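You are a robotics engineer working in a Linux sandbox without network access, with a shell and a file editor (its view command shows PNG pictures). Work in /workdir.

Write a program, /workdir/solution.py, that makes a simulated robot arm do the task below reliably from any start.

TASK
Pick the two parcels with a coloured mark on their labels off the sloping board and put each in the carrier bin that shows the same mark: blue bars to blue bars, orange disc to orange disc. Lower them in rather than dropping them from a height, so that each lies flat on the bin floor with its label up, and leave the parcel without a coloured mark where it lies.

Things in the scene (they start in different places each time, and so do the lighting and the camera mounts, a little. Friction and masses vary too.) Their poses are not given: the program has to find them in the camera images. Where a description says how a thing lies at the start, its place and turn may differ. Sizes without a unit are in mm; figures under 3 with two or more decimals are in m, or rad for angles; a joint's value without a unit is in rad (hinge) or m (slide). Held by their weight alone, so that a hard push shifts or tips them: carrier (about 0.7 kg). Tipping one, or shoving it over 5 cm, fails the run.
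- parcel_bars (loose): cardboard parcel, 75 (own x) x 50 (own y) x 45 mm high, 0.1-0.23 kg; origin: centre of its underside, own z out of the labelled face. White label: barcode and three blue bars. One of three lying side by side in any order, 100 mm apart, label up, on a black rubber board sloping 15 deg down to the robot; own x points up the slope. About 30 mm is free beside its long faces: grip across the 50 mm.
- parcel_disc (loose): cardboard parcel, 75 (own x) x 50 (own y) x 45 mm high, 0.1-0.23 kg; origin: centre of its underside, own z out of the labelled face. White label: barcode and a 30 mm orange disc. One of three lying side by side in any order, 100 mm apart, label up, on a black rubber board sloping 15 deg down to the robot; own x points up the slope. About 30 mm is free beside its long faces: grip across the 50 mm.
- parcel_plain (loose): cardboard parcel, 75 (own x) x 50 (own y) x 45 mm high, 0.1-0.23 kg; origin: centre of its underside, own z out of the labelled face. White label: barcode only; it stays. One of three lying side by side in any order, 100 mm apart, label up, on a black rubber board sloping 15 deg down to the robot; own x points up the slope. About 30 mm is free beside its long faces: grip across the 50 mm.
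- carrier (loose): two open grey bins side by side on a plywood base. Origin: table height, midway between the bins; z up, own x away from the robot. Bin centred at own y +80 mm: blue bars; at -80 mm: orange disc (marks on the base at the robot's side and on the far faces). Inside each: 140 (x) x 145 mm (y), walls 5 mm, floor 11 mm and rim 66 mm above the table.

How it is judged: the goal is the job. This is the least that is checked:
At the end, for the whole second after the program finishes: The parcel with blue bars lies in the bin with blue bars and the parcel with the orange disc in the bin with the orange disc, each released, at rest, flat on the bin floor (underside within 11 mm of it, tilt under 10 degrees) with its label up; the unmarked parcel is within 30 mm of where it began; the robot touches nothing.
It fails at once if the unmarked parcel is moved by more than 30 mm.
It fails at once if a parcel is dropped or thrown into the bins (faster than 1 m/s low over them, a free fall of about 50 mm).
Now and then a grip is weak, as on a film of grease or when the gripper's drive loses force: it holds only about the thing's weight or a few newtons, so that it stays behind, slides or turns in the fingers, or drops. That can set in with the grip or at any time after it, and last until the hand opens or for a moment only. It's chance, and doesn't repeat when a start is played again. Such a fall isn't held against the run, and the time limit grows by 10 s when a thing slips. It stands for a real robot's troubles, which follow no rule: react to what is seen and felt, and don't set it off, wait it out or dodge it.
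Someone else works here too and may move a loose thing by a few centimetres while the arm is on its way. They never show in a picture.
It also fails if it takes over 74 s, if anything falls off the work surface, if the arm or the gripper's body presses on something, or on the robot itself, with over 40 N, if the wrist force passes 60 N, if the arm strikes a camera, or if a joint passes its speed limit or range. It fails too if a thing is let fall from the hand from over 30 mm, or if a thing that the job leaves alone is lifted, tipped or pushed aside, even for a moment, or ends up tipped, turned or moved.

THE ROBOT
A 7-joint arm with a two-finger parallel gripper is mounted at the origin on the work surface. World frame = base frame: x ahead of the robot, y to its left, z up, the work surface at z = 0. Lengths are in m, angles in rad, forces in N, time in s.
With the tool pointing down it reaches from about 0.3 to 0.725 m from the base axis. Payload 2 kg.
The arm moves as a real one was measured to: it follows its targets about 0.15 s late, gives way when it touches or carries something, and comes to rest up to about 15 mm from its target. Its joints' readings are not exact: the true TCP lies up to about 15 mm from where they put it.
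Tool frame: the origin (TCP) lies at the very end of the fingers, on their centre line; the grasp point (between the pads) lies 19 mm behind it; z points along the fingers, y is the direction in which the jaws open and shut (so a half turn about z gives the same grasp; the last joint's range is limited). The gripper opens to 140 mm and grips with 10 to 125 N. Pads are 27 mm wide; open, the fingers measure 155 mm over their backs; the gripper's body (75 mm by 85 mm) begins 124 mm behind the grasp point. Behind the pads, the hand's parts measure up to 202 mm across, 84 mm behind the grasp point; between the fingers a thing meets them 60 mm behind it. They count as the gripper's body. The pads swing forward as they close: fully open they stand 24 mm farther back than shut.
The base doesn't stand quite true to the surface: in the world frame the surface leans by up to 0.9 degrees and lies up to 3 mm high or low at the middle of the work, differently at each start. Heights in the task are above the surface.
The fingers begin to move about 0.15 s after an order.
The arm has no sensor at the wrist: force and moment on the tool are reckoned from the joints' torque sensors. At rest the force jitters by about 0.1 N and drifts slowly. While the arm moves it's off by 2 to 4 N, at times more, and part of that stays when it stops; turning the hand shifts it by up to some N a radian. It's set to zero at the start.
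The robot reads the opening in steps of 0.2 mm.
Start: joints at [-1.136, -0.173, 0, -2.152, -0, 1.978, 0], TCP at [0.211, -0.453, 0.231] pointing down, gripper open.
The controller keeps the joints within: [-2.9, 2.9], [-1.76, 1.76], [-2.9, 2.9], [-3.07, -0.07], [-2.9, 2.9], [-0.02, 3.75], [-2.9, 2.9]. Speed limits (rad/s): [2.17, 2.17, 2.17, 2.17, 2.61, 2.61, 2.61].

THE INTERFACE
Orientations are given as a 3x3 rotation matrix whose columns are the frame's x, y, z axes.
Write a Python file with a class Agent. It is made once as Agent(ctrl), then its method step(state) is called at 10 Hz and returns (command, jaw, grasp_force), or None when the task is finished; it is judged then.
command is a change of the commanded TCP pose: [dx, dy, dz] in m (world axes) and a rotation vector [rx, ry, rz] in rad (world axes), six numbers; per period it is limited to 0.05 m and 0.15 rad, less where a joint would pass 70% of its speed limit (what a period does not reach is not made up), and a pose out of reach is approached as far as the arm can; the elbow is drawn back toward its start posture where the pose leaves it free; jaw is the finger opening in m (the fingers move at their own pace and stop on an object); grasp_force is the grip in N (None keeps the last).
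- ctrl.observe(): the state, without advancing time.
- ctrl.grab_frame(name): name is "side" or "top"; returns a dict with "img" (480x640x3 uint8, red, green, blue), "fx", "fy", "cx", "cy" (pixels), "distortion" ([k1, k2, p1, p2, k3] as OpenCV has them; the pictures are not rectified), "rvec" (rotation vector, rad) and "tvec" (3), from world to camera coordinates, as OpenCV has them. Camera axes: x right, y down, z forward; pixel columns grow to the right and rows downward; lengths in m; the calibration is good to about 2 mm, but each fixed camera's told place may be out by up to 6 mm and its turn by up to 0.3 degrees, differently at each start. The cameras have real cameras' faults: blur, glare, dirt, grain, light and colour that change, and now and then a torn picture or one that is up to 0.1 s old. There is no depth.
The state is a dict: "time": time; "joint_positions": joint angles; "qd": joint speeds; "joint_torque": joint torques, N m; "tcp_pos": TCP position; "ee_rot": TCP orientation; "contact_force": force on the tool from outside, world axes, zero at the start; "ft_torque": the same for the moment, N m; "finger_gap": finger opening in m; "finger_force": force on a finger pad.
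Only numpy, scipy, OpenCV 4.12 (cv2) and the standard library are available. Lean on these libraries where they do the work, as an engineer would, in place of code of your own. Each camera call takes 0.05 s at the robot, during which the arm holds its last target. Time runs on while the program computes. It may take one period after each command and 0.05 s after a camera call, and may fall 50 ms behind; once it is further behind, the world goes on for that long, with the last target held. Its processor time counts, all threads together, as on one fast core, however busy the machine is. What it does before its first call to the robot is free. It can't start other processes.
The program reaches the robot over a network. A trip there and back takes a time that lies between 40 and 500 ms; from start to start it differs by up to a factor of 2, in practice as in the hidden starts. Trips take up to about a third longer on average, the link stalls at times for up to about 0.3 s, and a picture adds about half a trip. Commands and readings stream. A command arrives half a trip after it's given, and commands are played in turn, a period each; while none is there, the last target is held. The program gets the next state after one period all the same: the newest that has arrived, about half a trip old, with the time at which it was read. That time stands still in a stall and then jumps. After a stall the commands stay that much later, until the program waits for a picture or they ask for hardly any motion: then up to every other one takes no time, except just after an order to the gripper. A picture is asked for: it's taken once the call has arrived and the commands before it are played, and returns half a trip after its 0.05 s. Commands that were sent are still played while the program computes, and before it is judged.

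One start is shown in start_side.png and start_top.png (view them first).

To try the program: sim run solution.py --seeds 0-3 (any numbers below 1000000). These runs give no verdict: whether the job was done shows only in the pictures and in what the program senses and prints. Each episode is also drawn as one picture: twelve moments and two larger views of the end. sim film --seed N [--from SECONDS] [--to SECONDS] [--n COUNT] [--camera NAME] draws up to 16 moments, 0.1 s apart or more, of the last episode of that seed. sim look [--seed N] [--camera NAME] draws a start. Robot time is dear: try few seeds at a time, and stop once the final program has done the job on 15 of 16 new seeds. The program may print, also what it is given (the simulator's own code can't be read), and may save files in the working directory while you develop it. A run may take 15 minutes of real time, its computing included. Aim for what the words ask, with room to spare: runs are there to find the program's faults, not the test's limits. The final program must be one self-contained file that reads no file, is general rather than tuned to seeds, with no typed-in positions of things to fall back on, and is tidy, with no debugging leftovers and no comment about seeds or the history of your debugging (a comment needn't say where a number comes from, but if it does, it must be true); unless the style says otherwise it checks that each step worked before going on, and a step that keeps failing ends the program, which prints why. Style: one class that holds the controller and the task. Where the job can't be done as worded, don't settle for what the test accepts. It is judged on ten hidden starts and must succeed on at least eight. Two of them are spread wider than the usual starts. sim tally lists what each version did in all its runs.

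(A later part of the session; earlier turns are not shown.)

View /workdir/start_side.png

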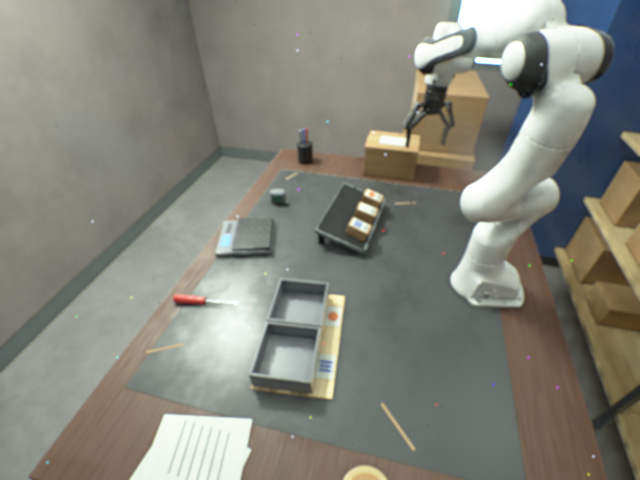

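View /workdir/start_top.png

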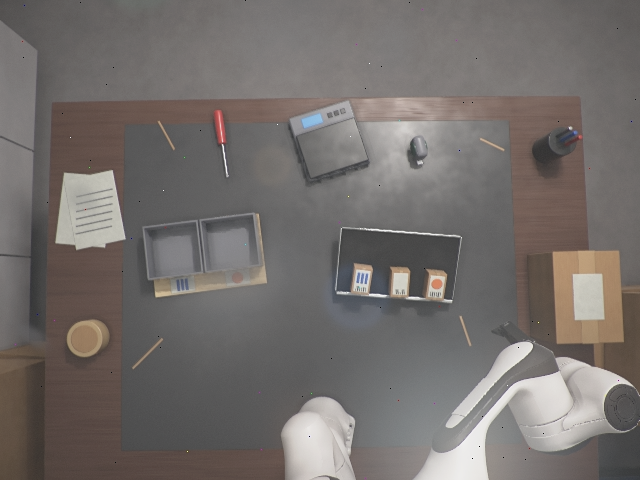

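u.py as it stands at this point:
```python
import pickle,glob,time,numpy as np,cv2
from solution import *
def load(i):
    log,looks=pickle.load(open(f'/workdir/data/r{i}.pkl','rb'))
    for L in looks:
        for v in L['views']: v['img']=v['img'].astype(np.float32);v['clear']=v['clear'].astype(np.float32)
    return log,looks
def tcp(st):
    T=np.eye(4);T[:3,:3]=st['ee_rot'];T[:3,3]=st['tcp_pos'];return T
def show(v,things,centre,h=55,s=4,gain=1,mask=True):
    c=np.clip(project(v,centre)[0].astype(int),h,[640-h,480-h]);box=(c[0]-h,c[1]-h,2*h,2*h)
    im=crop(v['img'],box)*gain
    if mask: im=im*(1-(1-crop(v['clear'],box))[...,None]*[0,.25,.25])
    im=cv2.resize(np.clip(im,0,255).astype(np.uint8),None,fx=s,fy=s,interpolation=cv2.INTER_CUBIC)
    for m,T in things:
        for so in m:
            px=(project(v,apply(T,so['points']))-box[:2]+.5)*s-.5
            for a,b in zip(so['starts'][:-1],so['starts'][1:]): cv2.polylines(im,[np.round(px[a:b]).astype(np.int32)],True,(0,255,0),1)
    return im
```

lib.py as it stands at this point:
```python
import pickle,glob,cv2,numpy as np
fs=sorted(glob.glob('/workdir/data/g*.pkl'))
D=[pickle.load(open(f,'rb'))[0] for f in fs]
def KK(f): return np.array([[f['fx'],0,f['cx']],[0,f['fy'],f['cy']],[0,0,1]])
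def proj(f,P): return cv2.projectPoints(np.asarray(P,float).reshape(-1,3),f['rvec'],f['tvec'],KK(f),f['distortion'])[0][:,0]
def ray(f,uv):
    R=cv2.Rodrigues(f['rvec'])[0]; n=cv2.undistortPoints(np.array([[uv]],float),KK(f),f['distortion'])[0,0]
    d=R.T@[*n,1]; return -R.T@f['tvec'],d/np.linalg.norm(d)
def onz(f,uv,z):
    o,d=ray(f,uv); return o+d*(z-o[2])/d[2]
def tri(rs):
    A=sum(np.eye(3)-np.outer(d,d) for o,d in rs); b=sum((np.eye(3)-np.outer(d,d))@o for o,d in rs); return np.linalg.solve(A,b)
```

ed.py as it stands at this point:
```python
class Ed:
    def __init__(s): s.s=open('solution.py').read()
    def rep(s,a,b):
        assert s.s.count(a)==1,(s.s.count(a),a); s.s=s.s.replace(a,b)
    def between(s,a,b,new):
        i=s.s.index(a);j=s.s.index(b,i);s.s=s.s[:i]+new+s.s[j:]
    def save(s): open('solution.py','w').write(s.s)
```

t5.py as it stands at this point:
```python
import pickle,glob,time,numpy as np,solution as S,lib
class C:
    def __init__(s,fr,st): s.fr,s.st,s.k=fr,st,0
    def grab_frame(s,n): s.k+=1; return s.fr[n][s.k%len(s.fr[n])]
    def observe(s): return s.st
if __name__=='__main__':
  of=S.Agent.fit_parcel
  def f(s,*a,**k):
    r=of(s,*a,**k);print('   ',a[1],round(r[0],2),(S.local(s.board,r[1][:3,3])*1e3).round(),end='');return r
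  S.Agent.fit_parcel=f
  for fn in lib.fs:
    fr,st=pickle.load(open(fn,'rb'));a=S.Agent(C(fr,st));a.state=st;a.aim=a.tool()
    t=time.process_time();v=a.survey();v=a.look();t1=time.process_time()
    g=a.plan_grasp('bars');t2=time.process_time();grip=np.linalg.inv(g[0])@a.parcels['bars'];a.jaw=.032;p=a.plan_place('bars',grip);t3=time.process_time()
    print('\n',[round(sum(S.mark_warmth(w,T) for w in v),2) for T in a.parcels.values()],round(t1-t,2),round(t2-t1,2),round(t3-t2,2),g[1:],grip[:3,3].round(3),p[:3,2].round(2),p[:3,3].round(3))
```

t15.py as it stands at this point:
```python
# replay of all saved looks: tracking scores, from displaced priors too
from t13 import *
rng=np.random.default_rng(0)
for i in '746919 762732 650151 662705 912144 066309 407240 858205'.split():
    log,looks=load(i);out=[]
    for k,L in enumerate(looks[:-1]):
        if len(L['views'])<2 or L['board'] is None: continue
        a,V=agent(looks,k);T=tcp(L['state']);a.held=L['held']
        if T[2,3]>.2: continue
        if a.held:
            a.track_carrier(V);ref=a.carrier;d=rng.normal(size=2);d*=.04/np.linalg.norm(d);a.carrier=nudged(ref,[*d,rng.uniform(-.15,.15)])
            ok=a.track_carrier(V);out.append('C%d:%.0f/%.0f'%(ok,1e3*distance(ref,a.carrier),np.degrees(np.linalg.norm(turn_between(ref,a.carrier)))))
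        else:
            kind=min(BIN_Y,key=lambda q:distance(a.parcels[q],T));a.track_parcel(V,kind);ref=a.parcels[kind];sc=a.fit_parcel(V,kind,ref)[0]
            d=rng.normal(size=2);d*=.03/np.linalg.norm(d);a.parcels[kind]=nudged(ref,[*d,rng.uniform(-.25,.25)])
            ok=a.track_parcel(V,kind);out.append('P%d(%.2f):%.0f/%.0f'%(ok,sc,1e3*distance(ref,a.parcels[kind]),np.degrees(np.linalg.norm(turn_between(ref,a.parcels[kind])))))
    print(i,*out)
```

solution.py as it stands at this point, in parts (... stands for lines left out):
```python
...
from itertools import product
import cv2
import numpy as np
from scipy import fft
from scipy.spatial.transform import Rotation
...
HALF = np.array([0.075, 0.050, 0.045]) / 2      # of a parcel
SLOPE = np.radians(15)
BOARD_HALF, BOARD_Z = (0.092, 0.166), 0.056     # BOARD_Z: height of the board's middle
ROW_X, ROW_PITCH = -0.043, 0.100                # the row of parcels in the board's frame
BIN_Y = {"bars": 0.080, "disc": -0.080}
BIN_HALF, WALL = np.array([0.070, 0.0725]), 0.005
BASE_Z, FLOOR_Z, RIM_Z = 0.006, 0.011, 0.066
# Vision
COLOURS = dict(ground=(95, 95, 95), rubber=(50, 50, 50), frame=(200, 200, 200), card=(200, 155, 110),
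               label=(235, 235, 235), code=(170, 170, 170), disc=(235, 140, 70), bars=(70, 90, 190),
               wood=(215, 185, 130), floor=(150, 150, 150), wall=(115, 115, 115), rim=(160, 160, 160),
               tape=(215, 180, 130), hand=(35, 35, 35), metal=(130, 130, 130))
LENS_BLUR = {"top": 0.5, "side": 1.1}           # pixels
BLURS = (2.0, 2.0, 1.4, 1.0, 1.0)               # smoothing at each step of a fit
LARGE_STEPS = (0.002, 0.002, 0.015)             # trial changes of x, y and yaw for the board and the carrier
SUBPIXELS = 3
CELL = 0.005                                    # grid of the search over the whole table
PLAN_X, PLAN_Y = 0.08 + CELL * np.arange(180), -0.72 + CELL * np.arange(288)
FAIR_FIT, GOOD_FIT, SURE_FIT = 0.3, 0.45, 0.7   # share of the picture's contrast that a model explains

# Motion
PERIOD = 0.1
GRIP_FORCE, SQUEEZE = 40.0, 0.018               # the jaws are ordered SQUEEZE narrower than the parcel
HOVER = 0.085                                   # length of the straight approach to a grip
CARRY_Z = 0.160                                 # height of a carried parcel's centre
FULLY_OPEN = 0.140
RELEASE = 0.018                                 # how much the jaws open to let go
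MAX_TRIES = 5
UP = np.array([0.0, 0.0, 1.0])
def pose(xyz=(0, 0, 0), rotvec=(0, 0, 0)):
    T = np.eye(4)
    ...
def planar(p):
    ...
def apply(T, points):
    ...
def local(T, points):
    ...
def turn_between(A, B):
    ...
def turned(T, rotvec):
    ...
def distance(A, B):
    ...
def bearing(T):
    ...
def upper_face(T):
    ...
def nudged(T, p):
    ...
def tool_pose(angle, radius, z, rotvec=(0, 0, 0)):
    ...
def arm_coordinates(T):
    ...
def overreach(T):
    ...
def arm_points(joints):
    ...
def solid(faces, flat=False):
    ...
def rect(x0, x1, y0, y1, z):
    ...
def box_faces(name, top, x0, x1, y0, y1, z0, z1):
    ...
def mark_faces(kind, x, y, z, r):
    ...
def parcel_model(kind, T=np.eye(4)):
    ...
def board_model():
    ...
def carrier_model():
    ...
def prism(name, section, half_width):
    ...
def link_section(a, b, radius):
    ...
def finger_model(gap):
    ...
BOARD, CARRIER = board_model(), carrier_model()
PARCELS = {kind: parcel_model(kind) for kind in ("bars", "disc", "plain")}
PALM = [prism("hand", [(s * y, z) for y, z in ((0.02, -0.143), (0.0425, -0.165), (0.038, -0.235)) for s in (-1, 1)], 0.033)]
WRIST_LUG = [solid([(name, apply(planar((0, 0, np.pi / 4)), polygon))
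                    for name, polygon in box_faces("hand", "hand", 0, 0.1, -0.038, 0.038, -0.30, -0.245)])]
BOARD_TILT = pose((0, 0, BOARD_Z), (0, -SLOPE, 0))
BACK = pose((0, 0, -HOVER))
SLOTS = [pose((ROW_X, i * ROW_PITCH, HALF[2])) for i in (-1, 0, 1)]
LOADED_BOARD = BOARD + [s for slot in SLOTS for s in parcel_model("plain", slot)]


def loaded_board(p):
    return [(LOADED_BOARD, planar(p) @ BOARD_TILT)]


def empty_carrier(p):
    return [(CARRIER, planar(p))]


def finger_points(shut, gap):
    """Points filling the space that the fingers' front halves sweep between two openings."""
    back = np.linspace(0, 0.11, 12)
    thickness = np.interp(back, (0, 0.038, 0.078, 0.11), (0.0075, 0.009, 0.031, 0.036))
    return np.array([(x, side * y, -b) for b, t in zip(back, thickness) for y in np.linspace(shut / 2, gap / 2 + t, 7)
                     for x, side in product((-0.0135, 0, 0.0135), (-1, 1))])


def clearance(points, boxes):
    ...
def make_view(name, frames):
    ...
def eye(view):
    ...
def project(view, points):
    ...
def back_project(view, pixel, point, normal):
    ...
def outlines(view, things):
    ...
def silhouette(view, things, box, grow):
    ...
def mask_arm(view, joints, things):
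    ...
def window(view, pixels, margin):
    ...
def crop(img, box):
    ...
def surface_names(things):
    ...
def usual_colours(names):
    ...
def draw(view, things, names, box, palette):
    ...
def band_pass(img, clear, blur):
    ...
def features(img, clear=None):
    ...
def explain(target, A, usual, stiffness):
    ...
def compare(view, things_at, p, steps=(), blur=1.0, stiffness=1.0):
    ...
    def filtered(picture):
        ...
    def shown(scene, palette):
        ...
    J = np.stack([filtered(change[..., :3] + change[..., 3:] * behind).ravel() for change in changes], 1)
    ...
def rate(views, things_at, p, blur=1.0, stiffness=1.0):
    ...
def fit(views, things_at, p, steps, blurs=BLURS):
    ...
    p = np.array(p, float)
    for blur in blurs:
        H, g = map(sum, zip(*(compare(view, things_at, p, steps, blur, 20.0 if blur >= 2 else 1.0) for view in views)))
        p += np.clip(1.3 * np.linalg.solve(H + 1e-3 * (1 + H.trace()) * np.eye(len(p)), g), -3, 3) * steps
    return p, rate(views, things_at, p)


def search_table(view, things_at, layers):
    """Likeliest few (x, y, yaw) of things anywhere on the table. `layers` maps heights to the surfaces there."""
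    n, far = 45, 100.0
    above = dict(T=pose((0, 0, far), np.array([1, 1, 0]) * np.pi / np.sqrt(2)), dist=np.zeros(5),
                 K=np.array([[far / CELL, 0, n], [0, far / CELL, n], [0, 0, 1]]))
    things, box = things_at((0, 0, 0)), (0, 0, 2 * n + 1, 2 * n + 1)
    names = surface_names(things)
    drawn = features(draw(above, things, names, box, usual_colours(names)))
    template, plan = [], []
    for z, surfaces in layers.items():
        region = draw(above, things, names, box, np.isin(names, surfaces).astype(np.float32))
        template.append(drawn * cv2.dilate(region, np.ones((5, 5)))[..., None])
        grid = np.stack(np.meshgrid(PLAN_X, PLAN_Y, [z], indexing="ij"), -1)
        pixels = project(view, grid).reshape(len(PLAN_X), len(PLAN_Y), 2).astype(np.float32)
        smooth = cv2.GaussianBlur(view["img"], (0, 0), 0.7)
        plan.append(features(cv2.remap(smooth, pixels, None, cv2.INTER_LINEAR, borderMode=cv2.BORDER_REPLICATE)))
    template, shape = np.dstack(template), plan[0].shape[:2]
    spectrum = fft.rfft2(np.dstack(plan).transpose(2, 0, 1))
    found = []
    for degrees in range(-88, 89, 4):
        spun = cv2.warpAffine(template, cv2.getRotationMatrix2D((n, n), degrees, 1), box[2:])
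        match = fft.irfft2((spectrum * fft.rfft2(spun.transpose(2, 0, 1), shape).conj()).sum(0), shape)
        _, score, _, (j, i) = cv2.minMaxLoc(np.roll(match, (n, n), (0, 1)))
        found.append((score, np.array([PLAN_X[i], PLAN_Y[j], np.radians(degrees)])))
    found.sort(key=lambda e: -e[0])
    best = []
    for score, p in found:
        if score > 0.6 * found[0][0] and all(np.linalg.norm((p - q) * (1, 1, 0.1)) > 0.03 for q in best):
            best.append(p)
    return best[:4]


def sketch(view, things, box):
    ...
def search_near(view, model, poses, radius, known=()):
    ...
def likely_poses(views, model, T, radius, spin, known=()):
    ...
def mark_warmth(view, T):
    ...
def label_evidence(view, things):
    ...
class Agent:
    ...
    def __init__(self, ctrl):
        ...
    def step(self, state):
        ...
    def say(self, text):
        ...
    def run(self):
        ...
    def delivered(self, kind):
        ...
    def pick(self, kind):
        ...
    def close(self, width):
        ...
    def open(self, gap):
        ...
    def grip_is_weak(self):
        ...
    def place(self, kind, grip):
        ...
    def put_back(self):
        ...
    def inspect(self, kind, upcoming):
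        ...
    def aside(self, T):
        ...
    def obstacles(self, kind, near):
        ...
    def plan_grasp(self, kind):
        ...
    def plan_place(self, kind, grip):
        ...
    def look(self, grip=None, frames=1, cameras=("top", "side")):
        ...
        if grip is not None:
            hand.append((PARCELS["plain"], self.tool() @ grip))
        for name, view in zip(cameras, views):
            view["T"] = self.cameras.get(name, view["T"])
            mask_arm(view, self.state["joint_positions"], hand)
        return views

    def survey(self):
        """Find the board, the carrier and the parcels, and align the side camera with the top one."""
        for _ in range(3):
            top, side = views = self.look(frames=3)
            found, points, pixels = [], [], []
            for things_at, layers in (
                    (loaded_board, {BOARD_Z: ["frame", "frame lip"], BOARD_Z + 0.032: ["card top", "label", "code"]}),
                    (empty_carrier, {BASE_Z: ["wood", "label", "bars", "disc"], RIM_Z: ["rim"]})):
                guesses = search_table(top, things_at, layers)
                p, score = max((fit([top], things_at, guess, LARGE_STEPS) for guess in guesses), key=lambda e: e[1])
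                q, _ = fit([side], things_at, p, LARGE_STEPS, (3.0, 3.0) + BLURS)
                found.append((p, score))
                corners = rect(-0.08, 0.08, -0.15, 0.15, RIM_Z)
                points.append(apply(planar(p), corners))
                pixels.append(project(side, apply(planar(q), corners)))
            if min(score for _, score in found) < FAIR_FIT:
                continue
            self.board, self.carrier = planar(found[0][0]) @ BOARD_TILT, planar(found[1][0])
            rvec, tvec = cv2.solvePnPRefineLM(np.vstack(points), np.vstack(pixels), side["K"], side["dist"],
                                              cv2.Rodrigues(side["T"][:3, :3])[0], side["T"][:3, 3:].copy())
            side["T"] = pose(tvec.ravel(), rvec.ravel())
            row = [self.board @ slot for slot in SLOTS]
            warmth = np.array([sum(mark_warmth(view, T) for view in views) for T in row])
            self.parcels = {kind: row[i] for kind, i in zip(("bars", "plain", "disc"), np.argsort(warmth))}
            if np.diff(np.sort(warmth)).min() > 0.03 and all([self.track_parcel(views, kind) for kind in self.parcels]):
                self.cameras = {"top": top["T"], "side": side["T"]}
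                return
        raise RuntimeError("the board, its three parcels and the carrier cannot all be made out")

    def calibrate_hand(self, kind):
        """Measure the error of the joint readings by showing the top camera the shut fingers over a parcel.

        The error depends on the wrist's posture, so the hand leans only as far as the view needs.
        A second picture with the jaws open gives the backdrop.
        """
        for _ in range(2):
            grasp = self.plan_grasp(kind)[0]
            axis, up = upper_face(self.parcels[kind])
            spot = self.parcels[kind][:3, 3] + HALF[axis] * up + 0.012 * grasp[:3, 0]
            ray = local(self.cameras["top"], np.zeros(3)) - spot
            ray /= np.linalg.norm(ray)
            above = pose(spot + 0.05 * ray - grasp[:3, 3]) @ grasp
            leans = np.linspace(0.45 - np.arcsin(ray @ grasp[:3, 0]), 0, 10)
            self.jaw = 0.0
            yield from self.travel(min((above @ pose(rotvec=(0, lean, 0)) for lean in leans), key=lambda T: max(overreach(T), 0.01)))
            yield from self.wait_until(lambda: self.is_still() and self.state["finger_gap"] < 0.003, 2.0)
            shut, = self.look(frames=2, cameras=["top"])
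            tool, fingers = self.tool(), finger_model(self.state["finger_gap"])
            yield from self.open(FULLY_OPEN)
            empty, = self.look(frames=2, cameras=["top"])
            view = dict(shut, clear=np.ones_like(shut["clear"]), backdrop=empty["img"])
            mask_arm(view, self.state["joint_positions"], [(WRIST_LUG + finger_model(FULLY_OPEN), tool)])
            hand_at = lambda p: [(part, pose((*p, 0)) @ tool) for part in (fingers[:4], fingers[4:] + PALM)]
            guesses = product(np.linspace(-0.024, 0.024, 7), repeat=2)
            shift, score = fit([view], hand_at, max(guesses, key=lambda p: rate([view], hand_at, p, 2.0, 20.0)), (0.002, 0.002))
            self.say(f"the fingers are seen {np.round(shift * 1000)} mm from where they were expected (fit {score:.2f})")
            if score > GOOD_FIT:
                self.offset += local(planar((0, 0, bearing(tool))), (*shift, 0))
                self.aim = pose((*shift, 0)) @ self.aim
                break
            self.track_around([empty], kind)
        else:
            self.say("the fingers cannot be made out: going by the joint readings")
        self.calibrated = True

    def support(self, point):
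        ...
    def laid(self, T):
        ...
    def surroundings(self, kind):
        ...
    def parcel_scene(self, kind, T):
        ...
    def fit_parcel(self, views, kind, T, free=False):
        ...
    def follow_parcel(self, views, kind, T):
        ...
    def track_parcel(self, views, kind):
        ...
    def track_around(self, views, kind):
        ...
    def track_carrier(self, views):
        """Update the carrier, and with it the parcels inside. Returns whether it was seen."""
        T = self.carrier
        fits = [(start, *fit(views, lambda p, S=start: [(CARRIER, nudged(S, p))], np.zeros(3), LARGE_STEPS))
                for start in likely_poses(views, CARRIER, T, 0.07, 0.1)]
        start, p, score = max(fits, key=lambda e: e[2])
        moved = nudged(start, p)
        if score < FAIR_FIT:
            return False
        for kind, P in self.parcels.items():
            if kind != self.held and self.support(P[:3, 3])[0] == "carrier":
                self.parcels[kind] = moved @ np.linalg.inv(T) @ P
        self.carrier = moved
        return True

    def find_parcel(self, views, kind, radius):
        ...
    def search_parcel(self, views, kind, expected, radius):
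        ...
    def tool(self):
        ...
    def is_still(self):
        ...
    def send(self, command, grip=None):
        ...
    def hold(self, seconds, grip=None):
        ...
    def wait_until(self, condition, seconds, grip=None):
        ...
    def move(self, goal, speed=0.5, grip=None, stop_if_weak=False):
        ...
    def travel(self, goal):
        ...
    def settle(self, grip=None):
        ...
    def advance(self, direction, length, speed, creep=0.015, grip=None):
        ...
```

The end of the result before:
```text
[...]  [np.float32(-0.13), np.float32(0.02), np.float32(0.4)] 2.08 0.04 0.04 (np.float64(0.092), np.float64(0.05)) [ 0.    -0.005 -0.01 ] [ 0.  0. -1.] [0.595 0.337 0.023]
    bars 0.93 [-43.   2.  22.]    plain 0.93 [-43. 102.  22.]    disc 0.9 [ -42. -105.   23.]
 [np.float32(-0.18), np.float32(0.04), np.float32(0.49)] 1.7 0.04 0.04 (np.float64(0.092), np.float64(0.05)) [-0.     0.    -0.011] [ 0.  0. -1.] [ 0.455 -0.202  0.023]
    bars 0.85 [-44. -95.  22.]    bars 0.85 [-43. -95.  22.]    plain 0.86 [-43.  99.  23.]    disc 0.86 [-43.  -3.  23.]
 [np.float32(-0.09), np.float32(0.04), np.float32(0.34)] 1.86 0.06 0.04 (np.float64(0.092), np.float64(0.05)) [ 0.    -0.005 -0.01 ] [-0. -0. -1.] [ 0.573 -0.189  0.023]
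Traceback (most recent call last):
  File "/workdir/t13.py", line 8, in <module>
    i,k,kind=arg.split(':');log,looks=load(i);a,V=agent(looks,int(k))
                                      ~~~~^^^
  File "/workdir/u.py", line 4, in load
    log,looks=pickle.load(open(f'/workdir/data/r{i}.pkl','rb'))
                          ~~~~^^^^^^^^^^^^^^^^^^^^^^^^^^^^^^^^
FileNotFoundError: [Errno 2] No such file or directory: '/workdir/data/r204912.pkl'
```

```bash
cd /workdir; export OPENBLAS_NUM_THREADS=1; cat > t18.py <<'E'
from u import *
import lib,solution as S
sets=[{n:make_view(n,d[n]) for n in d} for d in lib.D]
for f in sorted(glob.glob('data/r*.pkl'))[:0]: pass
for i,V in enumerate(sets):
    top,side=V['top'],V['side']
    p,sc=fit([top],loaded_board,search_table(top,loaded_board,{BOARD_Z:['frame','frame lip'],BOARD_Z+.032:['card top','label','code']})[0],LARGE_STEPS)
    out=[]
    for dy in(0,-.015,.015):
        q,s=fit([side],loaded_board,p+(0,dy,0),LARGE_STEPS,(3.,3.)+BLURS);out.append((((q-p)*1e3).round().tolist(),round(float(s),2)))
    T=planar(p)@BOARD_TILT;g=search_near(side,LOADED_BOARD,[T],.035)[0][1]
    q,s=fit([side],loaded_board,np.r_[g[:2,3],p[2]],LARGE_STEPS);out.append((((q-p)*1e3).round().tolist(),round(float(s),2)))
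    print(i,round(sc,2),*out)
E
python3 t18.py
```

```text
0 0.82 ([-7.0, -1.0, 0.0], 0.84) ([-7.0, -2.0, 0.0], 0.83) ([-6.0, 0.0, 1.0], 0.84) ([-7.0, -2.0, 0.0], 0.83)
1 0.8 ([5.0, -10.0, -1.0], 0.76) ([5.0, -10.0, 2.0], 0.77) ([6.0, -10.0, -4.0], 0.77) ([5.0, -10.0, 1.0], 0.76)
2 0.77 ([1.0, 3.0, -4.0], 0.8) ([1.0, 3.0, -4.0], 0.8) ([1.0, 4.0, -2.0], 0.8) ([1.0, 3.0, -3.0], 0.79)
3 0.76 ([2.0, 3.0, 8.0], 0.69) ([1.0, -1.0, 11.0], 0.54) ([2.0, 7.0, 10.0], 0.74) ([2.0, 5.0, 7.0], 0.74)
4 0.77 ([1.0, 5.0, 7.0], 0.76) ([1.0, 5.0, 8.0], 0.76) ([1.0, 5.0, 10.0], 0.76) ([1.0, 5.0, 6.0], 0.76)
5 0.82 ([5.0, -1.0, 13.0], 0.67) ([5.0, -2.0, 13.0], 0.66) ([5.0, -2.0, 14.0], 0.66) ([6.0, -1.0, 17.0], 0.67)
6 0.71 ([3.0, 3.0, -1.0], 0.75) ([3.0, 2.0, -2.0], 0.74) ([3.0, 3.0, -1.0], 0.75) ([3.0, 3.0, -1.0], 0.76)
7 0.78 ([-3.0, -4.0, 9.0], 0.83) ([-3.0, -5.0, 9.0], 0.83) ([6.0, 14.0, 15.0], 0.27) ([-3.0, -5.0, 9.0], 0.83)
8 0.79 ([4.0, 2.0, 5.0], 0.74) ([5.0, 2.0, 6.0], 0.73) ([5.0, 3.0, 9.0], 0.75) ([5.0, 3.0, 6.0], 0.74)
9 0.75 ([-2.0, 13.0, 12.0], 0.68) ([-3.0, -21.0, -2.0], 0.49) ([-2.0, 13.0, 14.0], 0.69) ([-2.0, 13.0, 9.0], 0.68)
10 0.79 ([-1.0, 9.0, 2.0], 0.75) ([-2.0, 6.0, 4.0], 0.71) ([-1.0, 9.0, 3.0], 0.75) ([-1.0, 9.0, 2.0], 0.75)
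11 0.75 ([12.0, 3.0, 1.0], 0.84) ([-1.0, -14.0, -2.0], 0.3) ([11.0, 3.0, 4.0], 0.84) ([12.0, 3.0, 2.0], 0.84)
```

```bash
cd /workdir; export OPENBLAS_NUM_THREADS=1; python3 - <<'E'
from ed import Ed
e=Ed()
e.between("    def survey(self)","    def calibrate_hand",'''    def survey(self):
        """Find the board, the carrier and the parcels, and tell the parcels apart by their marks."""
        for _ in range(3):
            top, side = views = self.look(frames=3)
            board = search_table(top, [(LOADED_BOARD, BOARD_TILT)], BOARD_LAYERS)
            carrier = search_table(top, [(CARRIER, np.eye(4))], CARRIER_LAYERS)
            if min(board[0], carrier[0]) < FAIR_FIT:
                continue
            self.board, self.carrier, self.parcels = board[1] @ BOARD_TILT, carrier[1], {}
            row = [self.fit_parcel([top], "plain", self.board @ slot)[1] for slot in SLOTS]
            unmarked = [s for T in row for s in parcel_model("plain", np.linalg.inv(board[1]) @ T)]
            align(side, [([(unmarked, np.eye(4)), (BOARD, BOARD_TILT)], board[1]), ([(CARRIER, np.eye(4))], carrier[1])])
            warmth = np.array([sum(mark_warmth(view, T) for view in views) for T in row])
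            self.parcels = {kind: row[i] for kind, i in zip(("bars", "plain", "disc"), np.argsort(warmth))}
            if np.diff(np.sort(warmth)).min() > 0.03 and all([self.track_parcel(views, kind) for kind in self.parcels]):
                self.cameras = {"top": top["T"], "side": side["T"]}
                return
        raise RuntimeError("the board, its three parcels and the carrier cannot all be made out")

''')
e.between("def loaded_board","def finger_points","")
e.rep('''def search_table(view, things_at, layers):
    """Likeliest few (x, y, yaw) of things anywhere on the table. `layers` maps heights to the surfaces there."""''',
'''def fit_on_table(views, group, starts):
    """Best fit, from several starting poses, of a group of things that slides as one: (score, pose)."""
    results = []
    for start in starts:
        p, score = fit(views, lambda q: [(model, nudged(start, q) @ T) for model, T in group], np.zeros(3), (0.002, 0.002, 0.015))
        results.append((score, nudged(start, p)))
    return max(results, key=lambda e: e[0])


def align(view, placed):
    """Correct a camera's pose so that it sees each (group, pose) where the other camera does."""
    corners, points, pixels = rect(-0.08, 0.08, -0.15, 0.15, RIM_Z), [], []
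    for group, T in placed:
        _, seen = fit_on_table([view], group, likely_poses([view], group[0][0], T, 0.035, 0.02))
        points.append(apply(T, corners))
        pixels.append(project(view, apply(seen, corners)))
    rvec, tvec = cv2.solvePnPRefineLM(np.vstack(points), np.vstack(pixels), view["K"], view["dist"],
                                      cv2.Rodrigues(view["T"][:3, :3])[0], view["T"][:3, 3:].copy())
    view["T"] = pose(tvec.ravel(), rvec.ravel())


def search_table(view, things, layers):
    """Find a group of things anywhere on the table: (score, pose). `layers` maps heights to the surfaces there."""''')
e.rep("    things, box = things_at((0, 0, 0)), (0, 0, 2 * n + 1, 2 * n + 1)\n    names = surface_names(things)\n","    names, box = surface_names(things), (0, 0, 2 * n + 1, 2 * n + 1)\n")
e.rep("    return best[:4]\n","    return fit_on_table([view], things, [planar(p) for p in best[:4]])\n")
e.between("        T = self.carrier\n        fits","        if score < FAIR_FIT",'''        T = self.carrier
        score, moved = fit_on_table(views, [(CARRIER, np.eye(4))], likely_poses(views, CARRIER, T, 0.07, 0.1))
''')
e.between("LARGE_STEPS =","SUBPIXELS = 3","")
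e.rep("LOADED_BOARD = ",'''BOARD_LAYERS = {BOARD_Z: ["frame", "frame lip"], BOARD_Z + 0.032: ["card top", "label", "code"]}
CARRIER_LAYERS = {BASE_Z: ["wood", "label", "bars", "disc"], RIM_Z: ["rim"]}
LOADED_BOARD = ''')
e.save()
E
python3 t5.py | cut -c1-220; python3 t15.py
```

```text
    plain 0.89 [ -42. -105.   22.]    plain 0.82 [-44.   1.  22.]    plain 0.89 [-42. 103.  22.]    bars 0.92 [-43.   1.  22.]    plain 0.91 [-43. 102.  22.]    disc 0.92 [ -43. -103.   22.]
 [np.float32(-0.15), np.float32(0.01), np.float32(0.49)] 3.0 0.07 0.07 (np.float64(0.092), np.float64(0.05)) [ 0.    -0.    -0.011] [ 0.  0. -1.] [ 0.595 -0.183  0.023]
    plain 0.94 [ -42. -102.   23.]    plain 0.88 [-43.  -2.  23.]    plain 0.89 [-46. 103.  23.]    bars 0.85 [-44. 103.  23.]    plain 0.89 [ -44. -102.   23.]    disc 0.9 [-43.  -2.  22.]
 [np.float32(-0.23), np.float32(0.02), np.float32(0.49)] 3.08 0.06 0.06 (np.float64(0.092), np.float64(0.05)) [ 0.   -0.   -0.01] [ 0. -0. -1.] [0.591 0.384 0.023]
    plain 0.92 [ -44. -102.   22.]    plain 0.83 [-44.  -2.  23.]    plain 0.82 [-43. 100.  22.]    bars 0.9 [-44.  -1.  23.]    plain 0.89 [ -44. -101.   22.]    disc 0.9 [-44. 100.  23.]
 [np.float32(-0.28), np.float32(0.02), np.float32(0.63)] 1.84 0.04 0.04 (np.float64(0.092), np.float64(0.05)) [ 0.    0.   -0.01] [ 0. -0. -1.] [ 0.661 -0.158  0.023]
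    plain 0.85 [ -42. -105.   22.]    plain 0.86 [-43.   4.  23.]    plain 0.94 [-43. 102.  23.]    bars 0.94 [-42.   4.  23.]    plain 0.93 [-42. 102.  23.]    disc 0.94 [ -42. -105.   22.]
 [np.float32(-0.11), np.float32(0.12), np.float32(0.73)] 1.76 0.04 0.04 (np.float64(0.092), np.float64(0.05)) [ 0.    0.   -0.01] [ 0.  0. -1.] [ 0.491 -0.188  0.023]
    plain 0.82 [-43. -98.  23.]    plain 0.92 [-43.   3.  22.]    plain 0.85 [-44.  98.  23.]    bars 0.93 [-44.  98.  23.]    plain 0.93 [-44.   3.  22.]    disc 0.92 [-43. -98.  23.]
 [np.float32(-0.15), np.float32(0.1), np.float32(0.7)] 1.99 0.05 0.04 (np.float64(0.092), np.float64(0.05)) [ 0.     0.005 -0.01 ] [-0.  0. -1.] [0.594 0.407 0.023]
    plain 0.89 [-43. -99.  23.]    plain 0.94 [-43.   3.  23.]    plain 0.89 [-45.  99.  23.]    bars 0.87 [-43. -99.  23.]    plain 0.9 [-44.   3.  23.]    disc 0.91 [-44.  99.  23.]
 [np.float32(-0.18), np.float32(0.0), np.float32(0.38)] 1.53 0.03 0.04 (np.float64(0.092), np.float64(0.05)) [-0.    0.   -0.01] [ 0. -0. -1.] [0.528 0.305 0.023]
    plain 0.9 [-41. -96.  23.]    plain 0.88 [-41.   4.  22.]    plain 0.85 [-41.  94.  23.]    bars 0.91 [-42.   4.  22.]    plain 0.91 [-41. -96.  22.]    disc 0.92 [-43.  94.  23.]
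 [np.float32(-0.16), np.float32(0.07), np.float32(0.62)] 1.69 0.04 0.04 (np.float64(0.08), np.float64(0.05)) [-0.    0.   -0.01] [ 0.  0. -1.] [ 0.584 -0.187  0.023]
    plain 0.94 [-43. -99.  23.]    plain 0.81 [-44.   3.  22.]    plain 0.82 [-44.  96.  23.]    bars 0.89 [-43.   3.  23.]    plain 0.83 [-43. -99.  23.]    disc 0.86 [-43.  96.  22.]
 [np.float32(-0.17), np.float32(0.03), np.float32(0.52)] 1.87 0.06 0.04 (np.float64(0.092), np.float64(0.05)) [ 0.    -0.005 -0.01 ] [ 0.  0. -1.] [ 0.541 -0.198  0.023]
    plain 0.83 [-44. -98.  23.]    plain 0.94 [-44.  -0.  23.]    plain 0.84 [-44.  97.  23.]    bars 0.91 [-44.  97.  22.]    plain 0.91 [-44.  -0.  23.]    disc 0.91 [-44. -98.  23.]
 [np.float32(-0.23), np.float32(0.01), np.float32(0.54)] 1.49 0.05 0.04 (np.float64(0.092), np.float64(0.05)) [ 0.     0.    -0.011] [-0. -0. -1.] [0.632 0.386 0.023]
    plain 0.9 [ -43. -102.   22.]    plain 0.91 [-43.   6.  22.]    plain 0.9 [-44. 100.  23.]    bars 0.9 [-44.   6.  23.]    plain 0.9 [ -44. -102.   22.]    disc 0.89 [-43. 100.  22.]
 [np.float32(-0.16), np.float32(0.01), np.float32(0.42)] 2.05 0.04 0.04 (np.float64(0.092), np.float64(0.05)) [ 0.    -0.005 -0.011] [ 0.  0. -1.] [0.595 0.337 0.023]
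    plain 0.89 [ -43. -106.   22.]    plain 0.92 [-43.   2.  23.]    plain 0.92 [-42. 101.  22.]    bars 0.94 [-43.   1.  22.]    plain 0.94 [-42. 101.  22.]    disc 0.92 [ -42. -106.   22.]
 [np.float32(-0.18), np.float32(0.04), np.float32(0.49)] 1.62 0.04 0.04 (np.float64(0.092), np.float64(0.05)) [ 0.    0.   -0.01] [ 0.  0. -1.] [ 0.455 -0.202  0.023]
    plain 0.94 [-45. -96.  23.]    plain 0.88 [-44.  -4.  23.]    plain 0.93 [-43.  98.  22.]    bars 0.91 [-43. -95.  23.]    plain 0.91 [-43.  97.  23.]    disc 0.91 [-43.  -4.  22.]
 [np.float32(-0.09), np.float32(0.04), np.float32(0.34)] 1.97 0.05 0.04 (np.float64(0.092), np.float64(0.05)) [ 0.    -0.005 -0.01 ] [-0.  0. -1.] [ 0.573 -0.189  0.023]
746919 P1(0.84):0/1 C1:0/0 P1(0.78):0/0 P1(0.78):0/0 C1:0/0
762732 P1(0.79):0/0 C1:0/0 P1(0.88):0/0 P1(0.89):0/0 C1:0/0
650151 P1(0.86):0/0 C1:0/0 P1(0.89):0/0 P1(0.87):0/0 C1:0/0
662705 P1(0.88):0/0 C1:0/0 P1(0.86):0/1 P1(0.90):0/0 C1:0/0
912144 P1(0.68):0/0 C1:1/0 C1:1/0 P1(0.73):0/0 P1(0.64):0/0 C1:0/0
066309 P1(0.81):0/0 C1:0/0 C1:0/0 P1(0.86):0/0 P1(0.86):0/0 C1:0/0
407240 P1(0.80):0/0 C1:0/0 P1(0.85):0/0 P1(0.90):0/0 C1:0/0
858205 P1(0.71):1/1 C1:0/0 P1(0.81):0/0 P1(0.70):0/0 C1:0/0
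```

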